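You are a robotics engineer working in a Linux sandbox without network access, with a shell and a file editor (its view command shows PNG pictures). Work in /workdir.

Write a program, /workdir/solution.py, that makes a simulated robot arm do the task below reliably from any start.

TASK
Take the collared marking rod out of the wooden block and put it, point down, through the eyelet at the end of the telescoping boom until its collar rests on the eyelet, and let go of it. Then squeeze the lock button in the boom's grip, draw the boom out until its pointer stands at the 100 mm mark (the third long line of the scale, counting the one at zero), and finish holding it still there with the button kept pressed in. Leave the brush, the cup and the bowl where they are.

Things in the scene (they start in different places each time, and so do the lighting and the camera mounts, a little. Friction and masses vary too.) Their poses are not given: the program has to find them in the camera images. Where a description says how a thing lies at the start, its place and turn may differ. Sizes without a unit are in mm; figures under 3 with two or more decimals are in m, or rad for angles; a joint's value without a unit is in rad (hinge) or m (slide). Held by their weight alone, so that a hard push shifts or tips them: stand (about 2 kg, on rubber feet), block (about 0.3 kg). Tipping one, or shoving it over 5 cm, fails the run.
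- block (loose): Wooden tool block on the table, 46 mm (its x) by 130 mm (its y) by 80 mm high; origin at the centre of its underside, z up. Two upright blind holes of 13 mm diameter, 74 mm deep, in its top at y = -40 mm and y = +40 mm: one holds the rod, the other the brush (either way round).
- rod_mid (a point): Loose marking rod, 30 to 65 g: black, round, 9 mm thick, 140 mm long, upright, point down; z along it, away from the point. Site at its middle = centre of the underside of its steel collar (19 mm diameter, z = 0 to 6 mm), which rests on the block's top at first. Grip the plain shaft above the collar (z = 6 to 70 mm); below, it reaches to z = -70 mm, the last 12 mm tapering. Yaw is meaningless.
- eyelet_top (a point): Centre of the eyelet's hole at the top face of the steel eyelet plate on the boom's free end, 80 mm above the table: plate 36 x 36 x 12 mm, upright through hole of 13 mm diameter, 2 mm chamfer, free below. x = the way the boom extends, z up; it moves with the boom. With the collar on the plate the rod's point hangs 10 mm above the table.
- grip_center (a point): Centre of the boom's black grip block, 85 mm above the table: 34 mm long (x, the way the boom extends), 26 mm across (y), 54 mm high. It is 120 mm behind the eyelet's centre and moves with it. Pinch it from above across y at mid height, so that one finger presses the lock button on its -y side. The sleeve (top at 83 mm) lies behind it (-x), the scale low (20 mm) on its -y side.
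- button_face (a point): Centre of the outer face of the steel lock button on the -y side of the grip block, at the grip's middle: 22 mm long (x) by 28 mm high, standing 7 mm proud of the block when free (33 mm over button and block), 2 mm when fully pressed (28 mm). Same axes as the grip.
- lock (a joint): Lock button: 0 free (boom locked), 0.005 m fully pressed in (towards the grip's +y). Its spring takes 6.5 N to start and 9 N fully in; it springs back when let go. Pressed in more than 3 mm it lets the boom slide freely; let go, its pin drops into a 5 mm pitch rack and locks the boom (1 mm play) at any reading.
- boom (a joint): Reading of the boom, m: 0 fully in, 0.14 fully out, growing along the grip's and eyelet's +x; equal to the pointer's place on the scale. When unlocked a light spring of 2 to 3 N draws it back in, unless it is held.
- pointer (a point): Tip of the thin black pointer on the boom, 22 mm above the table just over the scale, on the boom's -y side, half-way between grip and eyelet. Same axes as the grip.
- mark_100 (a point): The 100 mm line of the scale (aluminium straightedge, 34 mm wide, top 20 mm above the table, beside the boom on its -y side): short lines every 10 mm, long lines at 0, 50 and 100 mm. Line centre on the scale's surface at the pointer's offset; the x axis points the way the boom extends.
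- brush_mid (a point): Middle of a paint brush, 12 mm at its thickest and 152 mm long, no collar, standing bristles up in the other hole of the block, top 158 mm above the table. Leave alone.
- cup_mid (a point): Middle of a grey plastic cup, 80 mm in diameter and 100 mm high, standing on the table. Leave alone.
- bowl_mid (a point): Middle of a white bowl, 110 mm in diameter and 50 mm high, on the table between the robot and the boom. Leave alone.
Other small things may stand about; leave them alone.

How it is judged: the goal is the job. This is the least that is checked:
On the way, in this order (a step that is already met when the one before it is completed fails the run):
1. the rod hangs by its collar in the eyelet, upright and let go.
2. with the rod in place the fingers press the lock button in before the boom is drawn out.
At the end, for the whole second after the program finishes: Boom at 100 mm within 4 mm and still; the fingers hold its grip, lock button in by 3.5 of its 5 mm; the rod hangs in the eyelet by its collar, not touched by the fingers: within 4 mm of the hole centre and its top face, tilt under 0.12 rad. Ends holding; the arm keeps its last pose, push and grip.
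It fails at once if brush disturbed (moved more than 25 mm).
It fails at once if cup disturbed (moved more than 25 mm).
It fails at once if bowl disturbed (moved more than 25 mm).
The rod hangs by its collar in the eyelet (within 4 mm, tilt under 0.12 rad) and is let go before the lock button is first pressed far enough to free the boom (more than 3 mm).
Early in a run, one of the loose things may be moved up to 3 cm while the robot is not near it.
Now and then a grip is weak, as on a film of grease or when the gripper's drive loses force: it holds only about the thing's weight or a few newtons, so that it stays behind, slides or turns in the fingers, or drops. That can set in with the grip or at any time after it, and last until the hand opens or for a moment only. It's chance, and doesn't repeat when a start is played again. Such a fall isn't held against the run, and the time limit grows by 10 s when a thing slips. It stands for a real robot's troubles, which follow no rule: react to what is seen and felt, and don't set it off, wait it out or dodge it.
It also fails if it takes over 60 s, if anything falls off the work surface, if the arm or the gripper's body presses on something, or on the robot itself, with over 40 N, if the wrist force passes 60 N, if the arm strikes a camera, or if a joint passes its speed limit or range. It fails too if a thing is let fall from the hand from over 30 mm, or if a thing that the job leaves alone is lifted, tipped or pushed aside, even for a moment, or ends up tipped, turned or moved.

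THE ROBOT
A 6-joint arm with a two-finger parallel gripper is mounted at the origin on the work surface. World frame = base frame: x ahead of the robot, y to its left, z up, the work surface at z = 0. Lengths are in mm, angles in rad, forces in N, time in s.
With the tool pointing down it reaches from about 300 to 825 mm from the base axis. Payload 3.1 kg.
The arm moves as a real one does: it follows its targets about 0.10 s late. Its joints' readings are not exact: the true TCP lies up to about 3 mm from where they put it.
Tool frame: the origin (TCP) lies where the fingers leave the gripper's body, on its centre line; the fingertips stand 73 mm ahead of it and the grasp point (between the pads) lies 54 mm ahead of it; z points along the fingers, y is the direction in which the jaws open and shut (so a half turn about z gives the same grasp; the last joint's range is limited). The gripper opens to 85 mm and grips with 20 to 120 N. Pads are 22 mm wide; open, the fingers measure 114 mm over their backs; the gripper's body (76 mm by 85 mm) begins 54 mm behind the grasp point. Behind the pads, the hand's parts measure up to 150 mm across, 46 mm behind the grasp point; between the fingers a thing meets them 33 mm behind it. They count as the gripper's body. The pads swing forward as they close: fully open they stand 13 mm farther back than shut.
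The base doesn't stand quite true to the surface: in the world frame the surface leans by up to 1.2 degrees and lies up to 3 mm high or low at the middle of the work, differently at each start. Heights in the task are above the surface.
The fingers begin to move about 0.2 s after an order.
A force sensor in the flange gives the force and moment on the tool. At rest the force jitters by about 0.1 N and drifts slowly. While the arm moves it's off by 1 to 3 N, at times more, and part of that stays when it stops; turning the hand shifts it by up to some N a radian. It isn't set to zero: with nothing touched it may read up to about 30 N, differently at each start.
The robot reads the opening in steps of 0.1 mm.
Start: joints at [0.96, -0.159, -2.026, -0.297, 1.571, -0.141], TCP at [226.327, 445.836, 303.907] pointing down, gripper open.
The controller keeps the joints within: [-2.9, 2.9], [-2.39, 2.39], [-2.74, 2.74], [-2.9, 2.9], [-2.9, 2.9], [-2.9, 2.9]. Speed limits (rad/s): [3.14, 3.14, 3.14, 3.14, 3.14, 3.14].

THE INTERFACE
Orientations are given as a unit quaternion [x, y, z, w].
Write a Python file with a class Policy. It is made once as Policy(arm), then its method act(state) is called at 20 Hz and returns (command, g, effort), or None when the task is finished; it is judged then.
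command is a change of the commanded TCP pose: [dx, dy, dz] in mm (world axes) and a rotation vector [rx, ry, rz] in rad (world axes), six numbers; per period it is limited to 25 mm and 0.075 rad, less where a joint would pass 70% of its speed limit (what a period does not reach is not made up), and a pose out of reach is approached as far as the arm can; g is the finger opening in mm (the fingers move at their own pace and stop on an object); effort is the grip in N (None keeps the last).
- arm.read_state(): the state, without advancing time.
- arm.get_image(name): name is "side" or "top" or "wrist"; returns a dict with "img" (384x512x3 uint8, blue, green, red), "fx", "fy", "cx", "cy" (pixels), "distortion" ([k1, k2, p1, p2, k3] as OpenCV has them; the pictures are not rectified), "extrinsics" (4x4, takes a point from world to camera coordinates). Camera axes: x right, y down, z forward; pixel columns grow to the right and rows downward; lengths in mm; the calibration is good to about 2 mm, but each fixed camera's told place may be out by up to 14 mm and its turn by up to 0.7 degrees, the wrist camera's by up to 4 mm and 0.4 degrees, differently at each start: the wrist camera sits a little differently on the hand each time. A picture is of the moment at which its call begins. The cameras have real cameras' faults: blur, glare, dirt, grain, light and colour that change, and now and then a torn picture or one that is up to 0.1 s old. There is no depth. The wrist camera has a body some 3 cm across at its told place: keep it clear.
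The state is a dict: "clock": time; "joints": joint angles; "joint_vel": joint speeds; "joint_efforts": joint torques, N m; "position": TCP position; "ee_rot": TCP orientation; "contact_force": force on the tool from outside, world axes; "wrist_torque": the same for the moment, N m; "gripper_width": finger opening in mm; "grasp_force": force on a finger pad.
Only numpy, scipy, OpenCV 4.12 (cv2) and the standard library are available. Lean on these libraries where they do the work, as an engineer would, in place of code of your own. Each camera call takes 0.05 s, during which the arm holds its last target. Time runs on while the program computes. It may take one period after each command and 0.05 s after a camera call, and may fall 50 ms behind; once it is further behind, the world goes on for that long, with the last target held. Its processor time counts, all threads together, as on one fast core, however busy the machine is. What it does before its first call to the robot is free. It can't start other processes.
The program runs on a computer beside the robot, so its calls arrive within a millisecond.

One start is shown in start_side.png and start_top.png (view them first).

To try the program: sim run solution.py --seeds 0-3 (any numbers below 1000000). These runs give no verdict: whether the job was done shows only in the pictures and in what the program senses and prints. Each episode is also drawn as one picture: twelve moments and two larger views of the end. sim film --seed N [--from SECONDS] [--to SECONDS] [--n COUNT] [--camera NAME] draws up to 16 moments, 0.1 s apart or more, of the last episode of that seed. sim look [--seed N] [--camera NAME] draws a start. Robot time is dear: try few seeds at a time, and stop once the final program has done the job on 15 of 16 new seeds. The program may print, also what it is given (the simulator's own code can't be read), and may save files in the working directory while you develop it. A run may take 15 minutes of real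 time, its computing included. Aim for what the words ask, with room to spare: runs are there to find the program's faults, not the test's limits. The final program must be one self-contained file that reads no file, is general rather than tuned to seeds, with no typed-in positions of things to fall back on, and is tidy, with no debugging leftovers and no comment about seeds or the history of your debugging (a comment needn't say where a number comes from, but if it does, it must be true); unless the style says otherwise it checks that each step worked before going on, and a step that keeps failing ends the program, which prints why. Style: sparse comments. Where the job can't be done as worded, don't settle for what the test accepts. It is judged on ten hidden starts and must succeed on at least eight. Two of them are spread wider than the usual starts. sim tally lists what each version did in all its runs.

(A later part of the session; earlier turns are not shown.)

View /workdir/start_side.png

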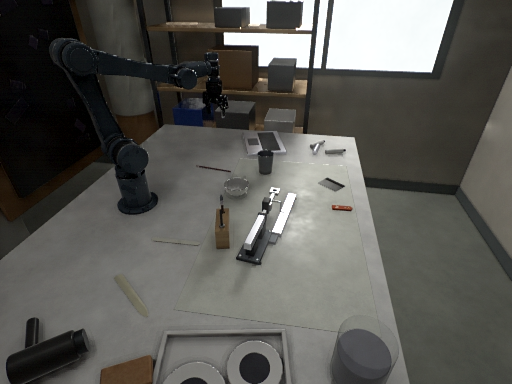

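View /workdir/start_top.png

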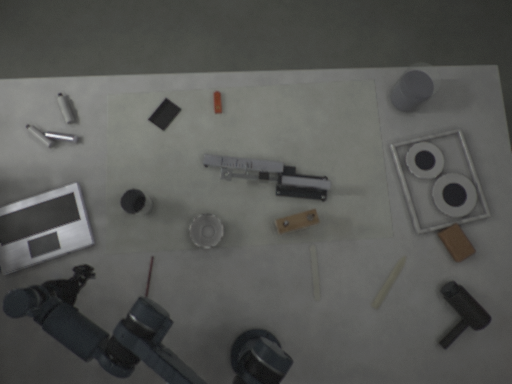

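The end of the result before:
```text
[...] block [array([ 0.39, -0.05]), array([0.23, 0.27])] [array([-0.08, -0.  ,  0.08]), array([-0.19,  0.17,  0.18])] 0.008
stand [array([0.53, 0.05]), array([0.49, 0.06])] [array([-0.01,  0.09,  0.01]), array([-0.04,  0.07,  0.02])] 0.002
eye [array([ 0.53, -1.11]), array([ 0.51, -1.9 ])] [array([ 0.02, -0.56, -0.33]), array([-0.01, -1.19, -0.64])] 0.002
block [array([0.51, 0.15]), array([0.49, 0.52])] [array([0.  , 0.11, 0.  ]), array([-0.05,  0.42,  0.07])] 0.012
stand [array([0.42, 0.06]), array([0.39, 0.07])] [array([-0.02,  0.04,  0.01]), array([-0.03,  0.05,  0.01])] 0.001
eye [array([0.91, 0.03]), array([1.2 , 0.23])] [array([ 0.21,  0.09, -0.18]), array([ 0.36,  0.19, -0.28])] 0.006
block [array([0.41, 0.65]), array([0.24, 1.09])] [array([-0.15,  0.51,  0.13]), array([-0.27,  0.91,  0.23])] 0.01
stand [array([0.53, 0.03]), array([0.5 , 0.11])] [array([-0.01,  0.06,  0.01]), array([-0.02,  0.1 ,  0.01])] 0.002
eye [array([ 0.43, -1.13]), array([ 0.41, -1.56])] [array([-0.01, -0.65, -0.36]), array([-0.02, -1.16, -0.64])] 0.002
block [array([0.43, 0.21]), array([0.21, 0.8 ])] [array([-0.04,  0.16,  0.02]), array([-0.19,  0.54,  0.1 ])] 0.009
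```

```bash
cd /workdir; cat > solution.py <<'E'
"""Hang the marking rod in the boom's eyelet, then draw the boom out to its 100 mm mark.

Lengths are in mm. The stand's frame lies on the table under the boom's axis, level with the
scale's zero, x along the boom. The block's frame has x along its long side.
"""
import cv2
import numpy as np
from scipy.ndimage import gaussian_filter1d, map_coordinates
from scipy.optimize import least_squares
from scipy.spatial.transform import Rotation

cv2.setNumThreads(1)

PERIOD = 0.05
TRIES = 4
UP = np.array([0.0, 0.0, 1.0])
GRASP_POINT = np.array([0.0, 0.0, 54.0])
OPEN = 85.0
TARGET_READING = 100.0
EYELET_HEIGHT = 80.0
ROD_HALF = 70.0
ROD_GRIP = 46.0         # grasp point above the collar's underside
PRESSED_WIDTH = 28.0
LOOK_PITCH = 0.26       # turns the wrist camera straight down
DRAW_PITCH = 0.32       # lets the camera see the pointer past its bracket


class Failure(Exception):
    pass


def frame(origin, yaw=0.0, pitch=0.0, roll=0.0):
    T = np.eye(4)
    T[:3, :3] = Rotation.from_euler("ZYX", [yaw, pitch, roll]).as_matrix()
    T[:3, 3] = origin
    return T


def apply(T, points):
    return np.asarray(points, float) @ T[:3, :3].T + T[:3, 3]


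def unit(v):
    return v / np.linalg.norm(v, axis=-1, keepdims=True)


def pointing_down(yaw, pitch=0.0):
    return Rotation.from_euler("ZYX", [yaw, -pitch, np.pi])


def hand_frame(state):
    T = frame(state["position"])
    T[:3, :3] = Rotation.from_quat(state["ee_rot"]).as_matrix()
    return T


# ---------------------------------------------------------------- pictures

class View:
    """The median of some shots, undistorted, with its camera."""

    def __init__(self, shots, hand, camera_shift):
        shot = shots[len(shots) // 2]
        self.hand = hand
        self.K = np.array([[shot["fx"], 0, shot["cx"]], [0, shot["fy"], shot["cy"]], [0, 0, 1]])
        self.E = np.asarray(shot["extrinsics"], float) @ frame(-hand[:3, :3] @ camera_shift)
        self.centre = np.linalg.inv(self.E)[:3, 3]
        img = np.median([s["img"] for s in shots], axis=0).astype(np.float32)
        maps = cv2.initUndistortRectifyMap(self.K, np.asarray(shot["distortion"], float), None, self.K,
                                           img.shape[1::-1], cv2.CV_32FC1)
        self.img = cv2.remap(img, *maps, cv2.INTER_LINEAR, borderMode=cv2.BORDER_REPLICATE)
        level = self.img.mean(axis=2) + 25
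        self.grey = level / np.median(level)
        self.light = np.log(self.grey)
        self.strokes = cv2.morphologyEx(self.light, cv2.MORPH_BLACKHAT, np.ones((7, 7), np.uint8))
        warmth = (self.img[..., 2] - self.img[..., 0]) / level
        self.warmth = warmth - np.median(warmth)
        self.wood = np.clip(self.warmth / 0.35, 0, 1)

    def project(self, points):
        p = apply(self.E, points) @ self.K.T
        return p[..., :2] / p[..., 2:]

    def sample(self, feature, pixels):
        return map_coordinates(getattr(self, feature), np.moveaxis(pixels[..., ::-1], -1, 0), order=1, cval=np.nan)

    def rectify(self, feature, T, z, half, step):
        """The plane at height z of frame T, on a grid of half[0] by half[1] cells to either side."""
        grid = np.array([[step, 0, -half[0] * step], [0, step, -half[1] * step], [0, 0, z], [0, 0, 1]])
        image = getattr(self, feature)
        return cv2.warpPerspective(image, self.K @ (self.E @ T)[:3] @ grid, tuple(2 * half + 1),
                                   flags=cv2.INTER_LINEAR | cv2.WARP_INVERSE_MAP,
                                   borderValue=float(np.median(image[::8, ::8])))


def kernel(inner, outer, step):
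    """Mean over the inner boxes (x0, x1, y0, y1) less the mean over what they leave of the outer ones."""
    half = np.ceil(np.abs(inner + outer).reshape(-1, 2, 2).max(axis=(0, 2)) / step).astype(int)
    x, y = np.meshgrid(*(np.arange(-h, h + 1) * step for h in half))
    a, b = (np.any([(x0 <= x) & (x <= x1) & (y0 <= y) & (y <= y1) for x0, x1, y0, y1 in boxes], axis=0)
            for boxes in (inner, outer))
    b &= ~a
    return (a / a.sum() - b / b.sum()).astype(np.float32)


def search(view, pattern, centre, span, yaws, step):
    """Score and [x, y, z, yaw] of the best match of a pattern within span of centre.

    A pattern is a list of flat layers: (feature, height, weight, inner boxes, outer boxes).
    """
    layers = [(feature, z, weight * kernel(inner, outer, step)) for feature, z, weight, inner, outer in pattern]
    n = int(span / step)
    outside = np.hypot(*np.mgrid[-n:n + 1, -n:n + 1]) > n
    best = (-np.inf, None)
    for yaw in yaws:
        T = frame(centre, yaw)
        score = sum(cv2.matchTemplate(view.rectify(feature, T, z, n + np.array(k.shape[::-1]) // 2, step), k, cv2.TM_CCORR)
                    for feature, z, k in layers)
        score[outside] = -np.inf
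        _, top, _, at = cv2.minMaxLoc(score)
        if top > best[0]:
            best = (top, np.r_[apply(T, [(at[0] - n) * step, (at[1] - n) * step, 0]), yaw])
    return best


# An outline is an array of rows [point, tangent, kind] that runs anticlockwise as the camera sees it.
# The kind tells how its inside compares with its outside; a STROKE is a thin dark line.
DARK, BRIGHT, EITHER, STROKE = 1, -1, 0, 2
PROFILE_STEP = 0.5


def line(a, b, kind, spacing=3.0):
    a, b = np.array(a, float), np.array(b, float)
    n = max(1, round(np.linalg.norm(b - a) / spacing))
    points = a + np.outer((np.arange(n) + 0.5) / n, b - a)
    return np.c_[points, np.tile(np.r_[unit(b - a), kind], (n, 1))]


def rectangle(x, y, z, kind):
    corners = [(-x, -y, z), (x, -y, z), (x, y, z), (-x, y, z)]
    return np.vstack([line(corners[i - 1], corners[i], kind) for i in range(4)])


def arc(radius, z, angles, kind):
    c, s, one = np.cos(angles), np.sin(angles), np.ones(len(angles))
    return np.c_[radius * c, radius * s, z * one, -s, c, 0 * one, kind * one]


def place(T, outline):
    return np.c_[apply(T, outline[:, :3]), outline[:, 3:6] @ T[:3, :3].T, outline[:, 6]]


def edge_profiles(view, feature, outline, reach):
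    """Pixels and normals of an outline, and the edge strength along each normal."""
    at = view.project(outline[:, :3])
    along = unit(view.project(outline[:, :3] + outline[:, 3:6]) - at)
    normal = np.c_[-along[:, 1], along[:, 0]]
    pixels = at[:, None] + np.arange(-reach - 2.5, reach + 2.6, PROFILE_STEP)[:, None] * normal[:, None]
    profile = np.mean([view.sample(feature, pixels + k * along[:, None]) for k in (-1, 0, 1)], axis=0)
    profile -= profile.mean(axis=1, keepdims=True)
    slope = gaussian_filter1d(profile, 1.2, order=1, mode="nearest") / PROFILE_STEP
    ridge = gaussian_filter1d(profile, 1.8, order=2, mode="nearest") / PROFILE_STEP ** 2
    kind = outline[:, 6:]
    strength = np.select([kind == EITHER, kind == STROKE], [np.abs(slope), 1.5 * ridge], slope * kind)
    return at, normal, np.nan_to_num(strength[:, 4:-4])


def edge_scores(view, feature, outlines, cap):
    """Mean edge strength under each of some outlines of equal length."""
    strength = edge_profiles(view, feature, np.vstack(outlines), 1)[2].max(axis=1)
    return np.clip(strength, 0, cap).reshape(len(outlines), -1).mean(axis=1)


def fit(view, feature, model, start, sigma, reaches=(4, 2.5, 1.5), floor=0.012):
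    """Fits the outline model(p) to the picture. Returns p and which of the points lie on an edge."""
    p = start = np.array(start, float)
    sigma = np.array(sigma, float)
    for reach in reaches:
        at, normal, strength = edge_profiles(view, feature, model(p), reach)
        offsets = np.arange(-reach, reach + 0.1, PROFILE_STEP)
        a, b, c = strength[:, :-2], strength[:, 1:-1], strength[:, 2:]
        merit = b * ((b > a) & (b >= c) & (b > floor)) * np.exp(-0.5 * (offsets / reach) ** 2)
        peak = np.arange(len(at)), merit.argmax(axis=1)
        found, a, b, c = merit[peak] > 0, a[peak], b[peak], c[peak]
        shift = offsets[peak[1]] + 0.5 * PROFILE_STEP * (a - c) / np.minimum(a - 2 * b + c, -1e-9)
        target = at + np.where(found, shift, 0)[:, None] * normal
        weight = found * np.sqrt(np.clip(b / (4 * floor), 0, 1))

        def miss(q):
            return ((view.project(model(q)[:, :3]) - target) * normal).sum(axis=1)

        def cost(d):
            q = p + d * sigma
            r = miss(q) / (0.35 * reach)
            return np.r_[weight * np.sign(r) * np.sqrt(np.log1p(r * r)), (q - start) / sigma]

        p = p + sigma * least_squares(cost, np.zeros(len(p)), xtol=1e-3, ftol=1e-3, max_nfev=10).x
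    return p, found & (np.abs(miss(p)) < 1.0)


# ---------------------------------------------------------------- the things

MARKS = [(x, -67.5 if x % 50 == 0 else -53.0) for x in range(0, 141, 10)]
MARK_START = -42.0

BLOCK_FROM_AFAR = [("wood", 60, 1, [(-62, 62, -22, 22)], [(-90, 90, -50, 50)])]
BLOCK_TOP = [("wood", 80, 1, [(-65, 65, -23, 23)], [(-75, 75, -33, 33)])]
STAND_FROM_AFAR = [("light", 15, -1, [(-253, -88, -39, 39), (-146, -107, -61, -39)], [(-275, -60, -80, 60)]),
                   ("light", 83, 0.4, [(-245, -110, -10, 10)], [(-245, -110, -26, 26)])]
SCALE_MARKS = [("strokes", 20, 1, [(x - 1, x + 1, end, MARK_START) for x, end in MARKS], [(-25, 155, -72, -42)])]

BLOCK = rectangle(65, 23, 80, BRIGHT)
SCALE = np.vstack([part for x, end in MARKS for part in (
    line((x, end + 1.5, 20), (x, MARK_START - 1, 20), STROKE),
    line((x - 0.1, end, 20), (x + 0.1, end, 20), DARK),
    line((x + 0.1, MARK_START, 20), (x - 0.1, MARK_START, 20), DARK))])
BOOM = np.vstack([place(frame([60, 0, 0]), rectangle(18, 18, EYELET_HEIGHT, EITHER)),
                  place(frame([-60, 0, 0]), rectangle(16.5, 12.5, 112, DARK))])
LEFT_PAD = [((11, -43.5, 60), (11, -46.5, 60)), ((-7, -42.5, 60), (8, -42.5, 60)), ((-11, -42.5, 46), (-11, -42.5, 56))]
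OPEN_PADS = np.vstack([line(a, b, DARK, 1) for a, b in LEFT_PAD] +
                      [line(np.multiply(b, (1, -1, 1)), np.multiply(a, (1, -1, 1)), DARK, 1) for a, b in LEFT_PAD])


class Stand:
    def __init__(self, pose, reading):
        self.pose, self.reading = np.array(pose), reading
        self.frame = frame(pose[:3], *pose[3:])
        self.yaw = pose[3]
        self.eyelet = apply(self.frame, [reading + 60, 0, EYELET_HEIGHT])

    def outline(self):
        return place(self.frame, np.vstack([SCALE, BOOM + np.r_[self.reading, np.zeros(6)]]))


def find_camera_shift(view):
    """How far the wrist camera sits from its told place, from the open pads."""
    shift, on_edge = fit(view, "grey", lambda d: place(view.hand @ frame(-d), OPEN_PADS), np.zeros(3), [3, 3, 3],
                         (14, 8, 4, 2, 1.5), 0.03)
    return shift if on_edge.mean() > 0.7 and np.abs(shift).max() < 6 else None


def find_stand(view, guess, span, turn, readings):
    _, pose = search(view, SCALE_MARKS, guess.pose[:3], span, guess.yaw + np.arange(-turn, turn + 0.01, 0.035), 1)
    lean = guess.pose[4:]
    pose, on_scale = fit(view, "grey", lambda p: place(frame(p[:3], p[3], *lean), SCALE), pose, [5, 5, 8, 0.05])
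    pose = np.r_[pose, lean]
    scores = edge_scores(view, "light", [Stand(pose, r).outline()[len(SCALE):] for r in readings], 0.08)
    p, on_edge = fit(view, "grey", lambda p: Stand(p[:6], p[6]).outline(), np.r_[pose, readings[scores.argmax()]],
                     [5, 5, 8, 0.05, 0.006, 0.006, 3], (3, 2, 1.5))
    LOG("stand", view, Stand(p[:6], p[6]).outline(), on_edge, p[:3], np.degrees(p[3:6]), p[6], on_edge[:len(SCALE)].mean(), on_edge[len(SCALE):].mean())
    if on_edge[:len(SCALE)].mean() < 0.4 or on_edge[len(SCALE):].mean() < 0.25:
        return None
    return Stand(p[:6], p[6])


def find_block(view, guess):
    _, pose = search(view, BLOCK_TOP, guess[:3], 70, guess[3] + np.arange(-0.35, 0.36, 0.05), 2)
    pose, on_edge = fit(view, "warmth", lambda p: place(frame(p[:3], p[3]), BLOCK), pose, [5, 5, 8, 0.05], (5, 3, 2), 0.02)
    LOG("block", view, place(frame(pose[:3], pose[3]), BLOCK), on_edge, pose, on_edge.mean())
    return pose if on_edge.mean() > 0.6 else None


def find_collar(view, hole):
    """How clearly a collar shows on the wood around a hole, and the centre of its underside."""
    towards = view.centre - hole
    angles = np.arctan2(towards[1], towards[0]) + np.linspace(-2, 2, 24)
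    centres = hole + np.mgrid[-3:3.1:0.5, -3:3.1:0.5, 0:1].reshape(3, -1).T

    def wood(radius):
        return view.sample("wood", view.project(centres[:, None] + arc(radius, 5, angles, DARK)[:, :3])).mean(axis=1)

    scores = np.nan_to_num(wood(12) - wood(8.3))
    xy, on_edge = fit(view, "warmth", lambda p: place(frame(np.r_[p, hole[2]]), arc(9.5, 4, angles, DARK)),
                centres[scores.argmax(), :2], [1.5, 1.5], (2.5, 1.5), 0.02)
    LOG("collar", view, place(frame(np.r_[xy, hole[2]]), arc(9.5, 4, angles, DARK)), on_edge, scores.max(), xy - hole[:2], on_edge.mean())
    return scores.max(), np.r_[xy, hole[2]]


# ---------------------------------------------------------------- the job

class Policy:
    def __init__(self, arm):
        self.arm = arm
        self.steps = self.run()
        self.opening, self.effort = OPEN, 40.0
        self.camera_shift = np.zeros(3)

    def act(self, state):
        self.state = state
        try:
            return next(self.steps, None)
        except Failure as failure:
            print("Gave up:", failure)
            return None

    def run(self):
        self.take_pose()
        self.survey()
        yield from self.locate_stand()
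        rod = yield from self.pick_from_block()
        yield from self.insert(rod)
        yield from self.draw_boom()

    # Motion

    def take_pose(self):
        self.position = np.array(self.state["position"], float)
        self.rotation = Rotation.from_quat(self.state["ee_rot"])

    def command(self, position, rotation=None):
        rotation = self.rotation if rotation is None else rotation
        change = np.r_[position - self.position, (rotation * self.rotation.inv()).as_rotvec()]
        self.position, self.rotation = position, rotation
        yield change, self.opening, self.effort

    def wait(self, seconds):
        for _ in range(round(seconds / PERIOD)):
            yield from self.command(self.position)

    def move(self, position, rotation=None, speed=300.0):
        start, start_rotation = self.position, self.rotation
        turn = np.zeros(3) if rotation is None else (rotation * start_rotation.inv()).as_rotvec()
        distance = np.linalg.norm(position - start)
        seconds = max(1.5 * distance / speed, np.sqrt(6 * distance / 900), 1.5 * np.linalg.norm(turn), 0.2)
        for t in np.linspace(0, 1, int(np.ceil(seconds / PERIOD)) + 1)[1:]:
            s = t * t * (3 - 2 * t)
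            yield from self.command(start + s * (position - start), Rotation.from_rotvec(s * turn) * start_rotation)

    def settle(self):
        still = 0
        for _ in range(30):
            before = np.array(self.state["position"])
            yield from self.wait(PERIOD)
            still = still + 1 if np.linalg.norm(self.state["position"] - before) < 0.12 else 0
            if still == 3:
                break

    def go_to(self, position, rotation=None, speed=300.0):
        """A move through free air that ends at rest."""
        yield from self.move(position, rotation, speed)
        yield from self.settle()
        if np.linalg.norm(self.state["position"] - self.position) > 2:
            self.take_pose()

    def set_fingers(self, opening):
        self.opening = opening
        yield from self.wait(0.3)
        for _ in range(40):
            before = self.state["gripper_width"]
            yield from self.wait(0.1)
            if abs(self.state["gripper_width"] - before) < 0.15:
                break

    def force(self):
        return np.array(self.state["contact_force"]) - self.tare

    def zero_force(self):
        self.tare = np.array(self.state["contact_force"])

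    def give_way(self, axes):
        """The step that eases the force along some axes."""
        force = axes @ self.force()
        return np.clip(0.04 * np.sign(force) * np.maximum(np.abs(force) - 2, 0), -0.5, 0.5) @ axes

    # Seeing

    def look(self, camera="wrist"):
        shots = [self.arm.get_image(camera)]
        hand = hand_frame(self.arm.read_state())
        shots += [self.arm.get_image(camera) for _ in range(2)]
        return View(shots, hand, self.camera_shift * (camera == "wrist"))

    def put_camera_at(self, point, rotation):
        yield from self.go_to(point - rotation.apply(self.camera_mount), rotation)

    def survey(self):
        view = self.look()
        self.camera_mount = apply(np.linalg.inv(view.hand), view.centre)
        view = self.look("top")
        _, self.block = search(view, BLOCK_FROM_AFAR, [500, 0, 0], 400, np.radians(np.arange(0, 180, 10)), 5)
        _, pose = search(view, STAND_FROM_AFAR, [550, 0, 0], 350, np.radians(np.arange(0, 360, 5)), 5)
        self.stand = Stand(np.r_[pose, 0, 0], 0)

    def locate_stand(self):
        yield from self.put_camera_at(apply(self.stand.frame, [30, -15, 330]), pointing_down(self.stand.yaw, LOOK_PITCH))
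        self.camera_shift = find_camera_shift(self.look())
        LOG("shift", None, None, None, self.camera_shift)
        self.stand = find_stand(self.look(), self.stand, 70, 0.21, np.arange(0, 141))

    # The rod

    def pick_from_block(self):
        yield from self.put_camera_at(np.r_[self.block[:2], 340], pointing_down(self.block[3], LOOK_PITCH))
        view = self.look()
        self.block = find_block(view, self.block)
        holes = apply(frame(self.block[:3], self.block[3]), [[-40, 0, 80], [40, 0, 80]])
        found = [find_collar(view, hole) for hole in holes]
        side = int(found[1][0] > found[0][0])
        rotation = pointing_down(self.block[3])
        yield from self.go_to(found[side][1] + 165 * UP, rotation)
        view = self.look()
        self.block = find_block(view, self.block)
        holes = apply(frame(self.block[:3], self.block[3]), [[-40, 0, 80], [40, 0, 80]])
        _, collar = find_collar(view, holes[side])
        self.opening = 40.0
        yield from self.go_to(collar + ROD_GRIP * UP - rotation.apply(GRASP_POINT), speed=200)
        self.zero_force()
        yield from self.set_fingers(0.0)
        LOG("gripped", self.look(), None, None, self.state["gripper_width"], self.state["grasp_force"], self.force())
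        rod = apply(np.linalg.inv(hand_frame(self.state)), collar)
        yield from self.move(self.position + 125 * UP, speed=150)
        return rod

    def insert(self, rod):
        rotation = pointing_down(self.stand.yaw)
        yield from self.go_to(self.stand.eyelet + (ROD_HALF + 45) * UP - rotation.apply(rod), rotation)
        self.stand = find_stand(self.look(), self.stand, 40, 0.07, self.stand.reading + np.arange(-3, 4))
        yield from self.go_to(self.stand.eyelet + (ROD_HALF + 10) * UP - rotation.apply(rod))
        find_stand(self.look(), self.stand, 40, 0.07, self.stand.reading + np.arange(-3, 4))
        self.zero_force()
        while True:
            gap = apply(hand_frame(self.state), rod)[2] - self.stand.eyelet[2]
            LOG("ins", None, None, None, gap, self.force())
            if self.force()[2] > 4 or gap < -8:
                break
            speed = 45 if 12 < gap < 60 else 20 if gap > 60 else 10
            yield from self.command(self.position - speed * PERIOD * UP + self.give_way(np.eye(3)[:2]))
        for _ in range(6):
            yield from self.command(self.position + self.give_way(np.eye(3)))
            LOG("rest", None, None, None, apply(hand_frame(self.state), rod)[2] - self.stand.eyelet[2], self.force())
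        yield from self.set_fingers(45.0)
        yield from self.move(self.position + 70 * UP)

    # The boom

    def draw_boom(self):
        rotation = pointing_down(self.stand.yaw, DRAW_PITCH)
        self.opening = 60.0
        yield from self.put_camera_at(apply(self.stand.frame, [self.stand.reading - 15, 10, 310]), rotation)
        self.stand = find_stand(self.look(), self.stand, 40, 0.07, self.stand.reading + np.arange(-3, 4))
        rotation = pointing_down(self.stand.yaw, DRAW_PITCH)
        grasp = apply(self.stand.frame, [self.stand.reading - 60, -1, 89]) - rotation.apply(GRASP_POINT)
        yield from self.move(grasp + 50 * UP, rotation)
        yield from self.go_to(grasp, speed=150)
        find_stand(self.look(), self.stand, 10, 0.035, self.stand.reading + np.arange(-3, 4))
        self.zero_force()
        along, across = self.stand.frame[:3, 0], self.stand.frame[:3, 1:3].T
        self.opening = 0.0
        for _ in range(30):
            yield from self.command(self.position + self.give_way(across))
            LOG("close", None, None, None, self.state["gripper_width"], self.state["grasp_force"], self.stand.frame[:3, :3].T @ self.force())
        self.stand = find_stand(self.look(), self.stand, 10, 0.035, self.stand.reading + np.arange(-3, 4))
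        for target in (95, 100):
            distance = target - self.stand.reading
            t = np.linspace(0, 1, int(max(abs(distance) / 40, 0.5) / PERIOD))
            for step in np.diff(distance * t * t * (3 - 2 * t)):
                yield from self.command(self.position + step * along + self.give_way(across))
                LOG("draw", None, None, None, self.state["gripper_width"], self.stand.frame[:3, :3].T @ self.force())
            yield from self.settle()
            self.stand = find_stand(self.look(), self.stand, 10, 0.035, target + np.arange(-10, 11))
E
cat > shim.py <<'E'


import pickle as _pk, os as _os, time as _time
np.set_printoptions(precision=2, suppress=True, linewidth=160)
_L = []; _P = []
def LOG(tag, view, outline, ok, *a):
    t = _P[0].arm.read_state()['clock'] if _P else 0
    print(f"{t:5.2f}", tag, *[np.round(x, 2) if not isinstance(x, (str, type(None))) else x for x in a])
    if view is not None: _L.append((tag, t, view.raw, outline, ok))
_vi = View.__init__
def _init(s, shots, hand, shift):
    _vi(s, shots, hand, shift); s.raw = (shots, hand, shift)
View.__init__ = _init
_act = Policy.act
def _a(s, state):
    if not _P:
        _P.append(s); s.key = '%d_%d' % tuple(abs(np.array(state['contact_force'][:2])) * 10)
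    try: r = _act(s, state)
    except Exception:
        import traceback; print(traceback.format_exc()); r = None
    if r is None:
        print('END', round(state['clock'], 1), s.key)
        _pk.dump(_L, open('/workdir/d/run_%s.pkl' % s.key, 'wb'))
    return r
Policy.act = _a
E
cat > show.py <<'E'
import sys,pickle,numpy as np,cv2
import solution as S
def draw(v,o,ok,k,txt=''):
    im=cv2.resize(np.clip(v.img*min(2,150/np.median(v.img)),0,255).astype(np.uint8),None,fx=k,fy=k,interpolation=cv2.INTER_CUBIC)
    if o is not None:
        for i,u in enumerate(v.project(o[:,:3])):
            cv2.circle(im,tuple(np.round((u+.5)*k-.5).astype(int)),1,(0,255,0) if ok is None or ok[i] else (0,0,255),-1)
    return im
def grid(ims,n):
    while len(ims)%n: ims.append(ims[0]*0)
    cv2.imwrite('m.png',np.vstack([np.hstack(ims[i:i+n]) for i in range(0,len(ims),n)]))
if __name__=='__main__':
    L=pickle.load(open('d/run_%s.pkl'%sys.argv[1],'rb'))
    idx=eval(sys.argv[2]) if len(sys.argv)>2 else range(len(L))
    ims=[]
    for i in idx:
        tag,t,raw,o,ok=L[i]
        im=draw(S.View(*raw),o,ok,2)[:700,340:800].copy();cv2.putText(im,f'{i} {tag} {t:.1f}',(5,20),0,.6,(0,255,255),2);ims.append(im)
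    grid(ims,4)
E
cat solution.py shim.py > dev.py; sim run dev.py --seeds 1
```

```text
seed 1: ran (27.85 s, 0.15 s of it while the program computed)
  peaks (forces smoothed over 0.04 s; joint_speed as a share of its limit): {'wrist_N': 15.56, 'joint_speed': 0.27}
  printed:
     3.75 shift [0.96 2.6  1.24]
     3.99 stand [621.11   1.29  -1.63] [84.39  0.21  0.49] 49.74 0.93 0.95
     5.94 block [ 427.18 -142.83    0.02    1.37] 0.97
     5.94 collar 0.91 [ 0.44 -0.95] 0.83
     5.94 collar 0.06 [-1.37  2.59] 0.25
     7.49 block [ 427.11 -142.99    0.06    1.37] 0.99
     7.49 collar 0.93 [ 0.37 -1.01] 0.83
     9.29 gripped 7.75 40.32 [ 0.53 -0.01  0.92]
    12.99 stand [619.96   1.57  -1.6 ] [84.01  0.19  0.64] 50.98 0.66 0.58
    14.09 stand [620.14   1.51  -0.6 ] [84.19  0.28  0.83] 51.0 0.72 0.53
    14.09 ins 79.92 [0. 0. 0.]
    14.14 ins 79.82 [-0.22  0.03  0.43]
    14.19 ins 79.78 [0.17 0.06 0.87]
    14.24 ins 79.27 [0.3  0.27 1.21]
    14.29 ins 78.08 [-0.63  0.27  1.12]
    14.34 ins 76.86 [-0.8  -0.47  1.09]
    14.39 ins 75.8 [-0.74 -0.69  0.82]
    14.44 ins 74.79 [-0.86 -0.16  0.12]
    14.49 ins 73.76 [-0.51 -0.09  0.93]
    14.54 ins 72.73 [-0.11  0.23  0.9 ]
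    14.59 ins 71.72 [0.18 0.4  0.79]
    14.64 ins 70.7 [-0.15  0.32  1.48]
    14.69 ins 69.69 [ 0.13 -0.2   1.04]
    14.74 ins 68.68 [ 0.12 -0.53  1.55]
    14.79 ins 67.7 [ 0.25 -0.64  1.15]
    14.84 ins 66.7 [0.14 0.24 1.33]
    14.89 ins 65.7 [-0.19  0.05  0.83]
    14.94 ins 64.68 [-0.92  0.1   1.16]
    14.99 ins 63.68 [-0.01 -0.57  1.31]
    15.04 ins 62.68 [-0.27 -0.67  0.92]
    15.09 ins 61.69 [-0.15 -1.22  1.51]
    15.14 ins 60.69 [-0.28 -1.31  1.64]
    15.19 ins 59.68 [-0.18 -0.85  0.89]
    15.24 ins 58.69 [ 0.07 -0.23  0.44]
    15.29 ins 57.43 [-0.42 -0.05  0.98]
    15.34 ins 55.39 [ 0.22 -0.83  0.68]
    15.39 ins 52.97 [ 0.06 -0.56  1.1 ]
    15.44 ins 50.61 [ 0.59 -0.54  1.71]
    15.49 ins 48.37 [ 0.05 -0.84  1.13]
    15.54 ins 46.13 [-0.12 -0.33  0.52]
    15.59 ins 43.88 [-0.68 -0.7   0.5 ]
    15.64 ins 41.64 [-0.76 -0.86  0.46]
    15.69 ins 39.4 [-0.17 -0.17  0.7 ]
    15.74 ins 37.18 [-0.72  0.44  0.75]
    15.79 ins 34.94 [-0.29 -0.23  0.65]
    15.84 ins 32.7 [-0.67 -0.72  0.57]
    15.89 ins 30.44 [-0.86 -0.43  0.25]
    15.94 ins 28.21 [ 0.01 -0.66  1.27]
    15.99 ins 25.95 [-0.66 -0.97  1.15]
    16.04 ins 23.7 [-0.96 -0.77  1.09]
    16.09 ins 21.47 [-0.38 -1.33  1.26]
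    16.14 ins 19.21 [-0.22 -1.08  0.75]
    16.19 ins 16.97 [-0.6  -0.49  1.11]
    16.24 ins 14.72 [-0.37  0.22  1.47]
    16.29 ins 12.48 [-0.06  0.06  1.28]
    16.34 ins 10.23 [-0.02 -0.82  1.27]
    16.39 ins 7.97 [-0.09 -0.51  0.82]
    16.44 ins 6.07 [-0.27 -0.34  0.8 ]
    16.49 ins 5.29 [-0.4  -0.23  0.93]
    16.54 ins 5.03 [-0.42 -0.18  1.45]
    16.59 ins 4.67 [-0.26 -0.17  1.31]
    16.64 ins 4.16 [-0.11  0.07  1.43]
    16.69 ins 3.65 [-0.44 -0.51  1.77]
    16.74 ins 3.15 [-0.46 -0.1   1.71]
    16.79 ins 2.63 [-0.51 -0.59  1.34]
    16.84 ins 2.1 [-0.43 -0.3   1.22]
    16.89 ins 1.6 [-0.13 -0.33  1.17]
    16.94 ins 1.07 [-0.44 -0.34  1.42]
    16.99 ins 0.57 [-0.66 -0.62  1.29]
    17.04 ins 0.06 [-0.56 -0.74  1.36]
    17.09 ins -0.45 [-0.43 -0.62  1.13]
    17.14 ins -0.97 [-0.53 -0.11  1.33]
    17.19 ins -1.4 [-1.17  0.49  3.34]
    17.24 ins -1.4 [-0.93  0.28  3.73]
    17.29 ins -1.44 [-1.37 -0.27  5.31]
    17.34 rest -1.51 [-1.82 -0.27  6.43]
    17.39 rest -1.54 [-1.83 -0.64  7.66]
    17.44 rest -1.55 [-1.98 -0.58  7.73]
    17.49 rest -1.54 [-1.74 -0.54  7.77]
    17.54 rest -1.56 [-2.1  -0.49  7.81]
    17.59 rest -1.55 [-1.84 -0.4   7.8 ]
    20.84 stand [621.1    1.29  -1.46] [84.38  0.17  0.63] 49.84 0.93 0.97
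    22.49 stand [621.24   1.41  -2.06] [84.36 -0.21  0.63] 50.05 0.87 0.72
    22.54 close 60.0 0.0 [0.35 0.13 0.21]
    22.59 close 60.0 0.0 [0.28 0.34 0.48]
    22.64 close 60.0 0.0 [0.15 0.67 0.18]
    22.69 close 60.0 0.0 [0.18 0.23 0.2 ]
    22.74 close 54.12 0.0 [ 0.1   0.26 -0.19]
    22.79 close 46.88 0.0 [0.32 0.08 0.01]
    22.84 close 39.25 0.0 [0.4  0.13 0.18]
    22.89 close 31.88 14.72 [ 0.26 11.27 13.86]
    22.94 close 27.12 46.82 [-5.4  10.73 16.01]
    22.99 close 27.12 44.88 [-2.68  4.3  10.5 ]
    23.04 close 27.12 45.08 [-1.83  6.64 11.93]
    23.09 close 27.12 45.28 [-0.7   7.23 13.24]
    23.14 close 27.12 45.34 [-1.23  6.84 13.49]
    23.19 close 27.12 45.0 [-1.98  4.48 10.56]
    23.24 close 27.12 44.54 [-1.82  1.5   6.99]
    23.29 close 27.12 44.38 [-1.48 -0.61  4.74]
    23.34 close 27.12 44.45 [-1.56 -1.78  3.39]
    23.39 close 27.12 44.97 [-1.67 -6.33 -0.49]
    23.44 close 27.12 44.98 [-1.64 -6.76 -1.87]
    23.49 close 27.12 45.04 [-1.57 -7.45 -1.58]
    23.54 close 27.12 45.11 [-1.5  -7.5  -1.63]
    23.59 close 27.12 44.97 [-1.54 -7.07 -1.03]
    23.64 close 27.12 45.06 [-1.68 -7.23 -0.83]
    23.69 close 27.12 45.2 [-1.6  -7.78 -1.16]
    23.74 close 27.12 45.27 [-1.75 -7.9  -1.1 ]
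    23.79 close 27.12 45.33 [-1.61 -8.18 -0.87]
    23.84 close 27.12 45.32 [-2.08 -7.84 -0.23]
    23.89 close 27.12 45.39 [-1.86 -8.28 -0.17]
    23.94 close 27.25 45.47 [-1.71 -8.83 -0.29]
    23.99 close 27.12 45.22 [-1.51 -8.07 -0.86]
    24.14 stand [621.86   1.6   -2.14] [84.27 -0.13  0.38] 47.13 0.91 0.36
    24.19 draw 27.12 [-1.9  -6.8  -1.61]
    24.24 draw 27.12 [-1.98 -6.43 -1.97]
    24.29 draw 27.12 [-1.86 -5.91 -2.38]
    24.34 draw 27.12 [-3.23 -5.49 -2.41]
    24.39 draw 27.12 [-3.1  -5.92 -4.31]
    24.44 draw 27.12 [-3.08 -5.09 -2.44]
    24.49 draw 27.12 [-2.76 -6.52 -2.09]
    24.54 draw 27.12 [-3.99 -6.05 -1.6 ]
    24.59 draw 27.12 [-3.67 -4.06  0.03]
    24.64 draw 27.12 [-3.23 -2.69  1.26]
    24.69 draw 27.12 [-3.19  1.28  3.43]
    24.74 draw 27.12 [-3.61  4.07  4.38]
    24.79 draw 27.12 [-3.37  6.61  5.34]
    24.84 draw 27.12 [-3.56  5.88  4.74]
    24.89 draw 27.12 [-3.35  3.53  2.72]
    24.94 draw 27.12 [-2.92  2.42  0.58]
    24.99 draw 27.12 [-3.92  1.51  0.05]
    25.04 draw 27.12 [-3.67  2.74 -0.14]
    25.09 draw 27.12 [-3.    2.98  0.1 ]
    25.14 draw 27.12 [-3.06  3.94 -0.13]
    25.19 draw 27.12 [-3.18  4.54 -0.85]
    25.24 draw 27.12 [-2.79  4.64 -2.  ]
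    25.75 stand [621.78   1.81  -2.75] [84.24 -0.33  0.64] 97.73 0.68 0.55
    25.80 draw 27.12 [-2.93  4.88 -5.24]
    25.85 draw 27.12 [-2.78  4.68 -5.36]
    25.90 draw 27.12 [-2.63  5.05 -5.92]
    25.95 draw 27.12 [-3.03  2.2  -8.34]
    26.00 draw 27.12 [-3.51  2.25 -9.4 ]
    26.05 draw 27.12 [-3.79  2.46 -8.43]
    26.10 draw 27.12 [-3.88  3.27 -7.99]
    26.15 draw 27.12 [-3.61  4.19 -8.17]
    26.20 draw 27.12 [-3.01  4.17 -8.07]
    26.55 stand [622.66   2.31  -2.44] [84.14 -0.22  0.59] 99.35 0.66 0.57
    END 26.4 5_53
seed 1 drawn, picture: /workdir/pics/film_9_1.png
1 run
```

```bash
cd /workdir; python3 show.py 5_53 "[1,2,3,5,6,7,8,9,10,11,12,13]"
```

View /workdir/m.png

View /workdir/pics/film_9_1.png

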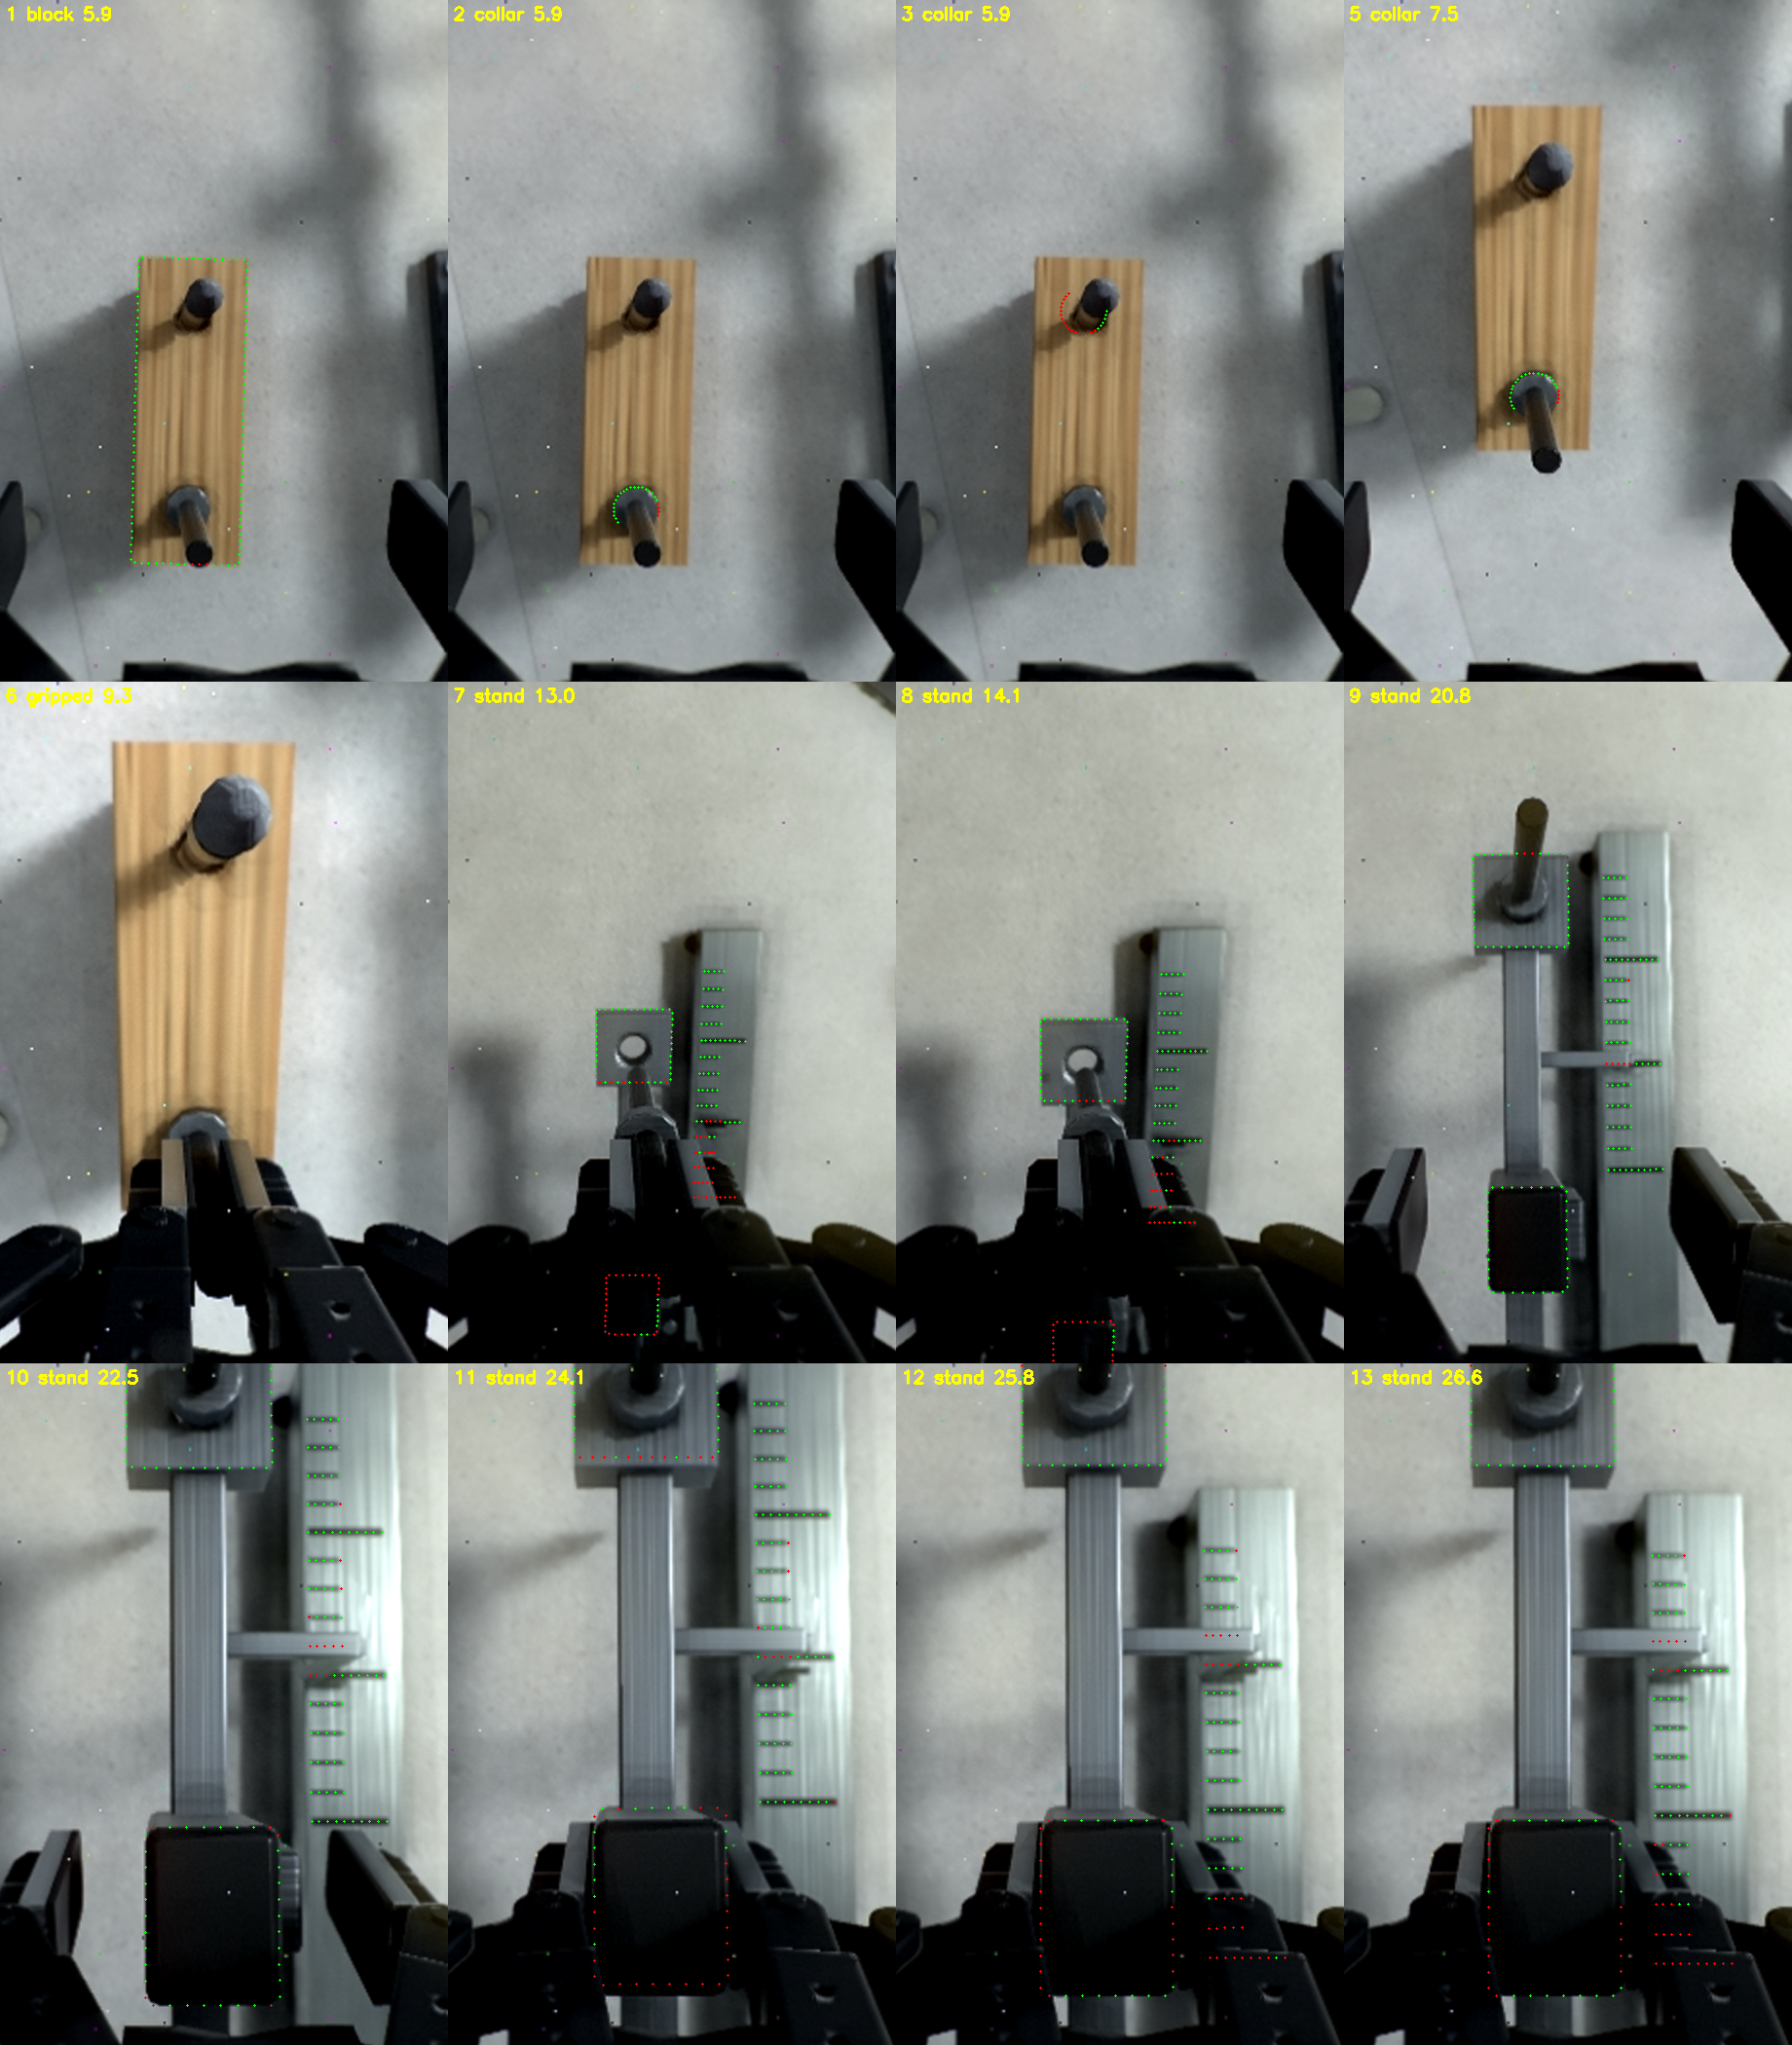

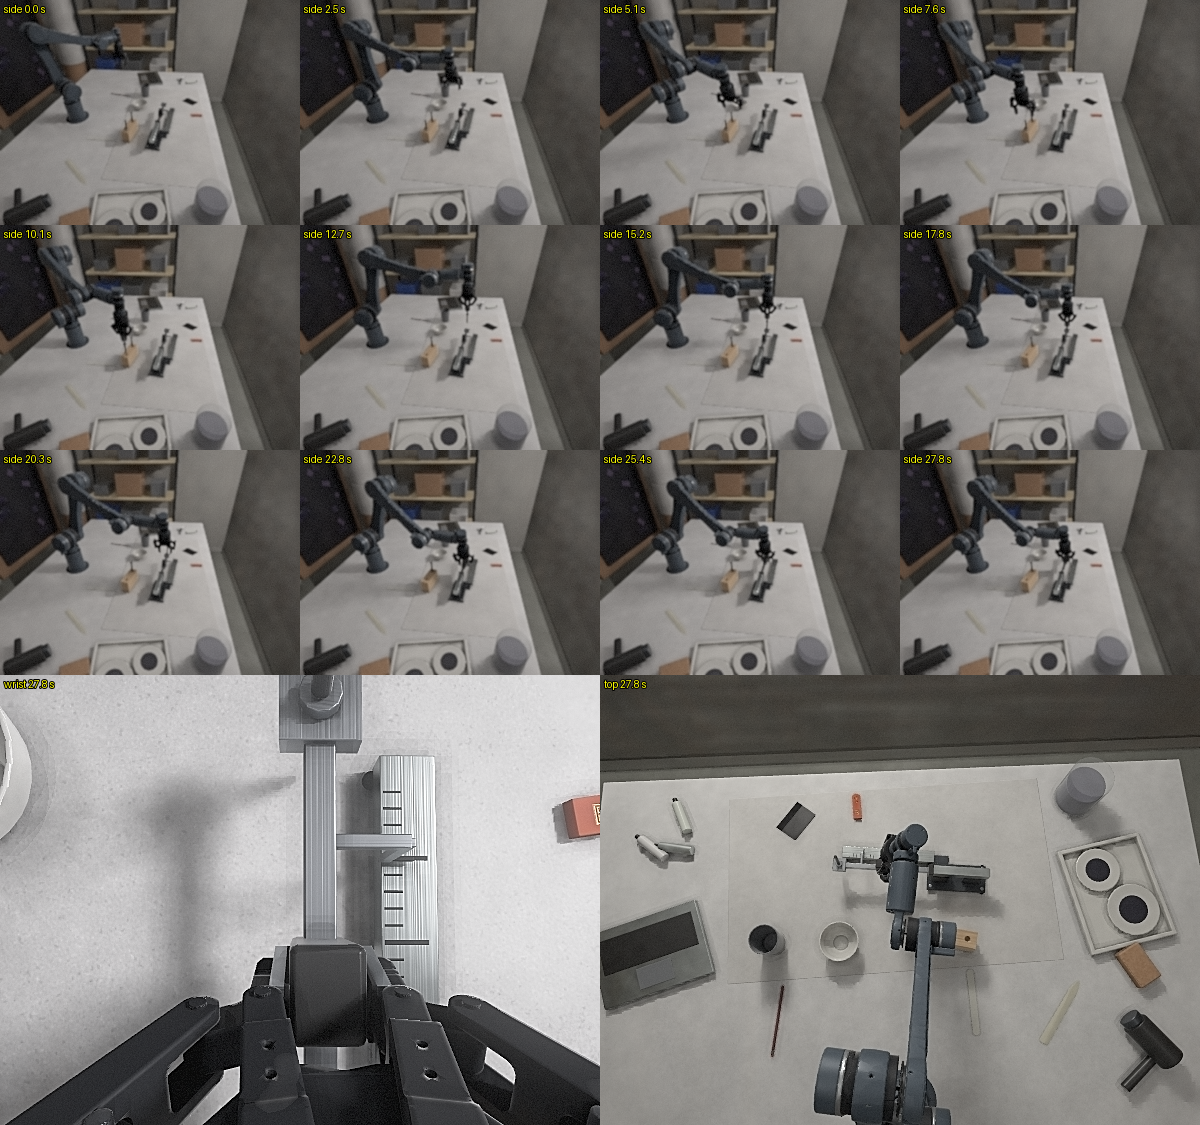

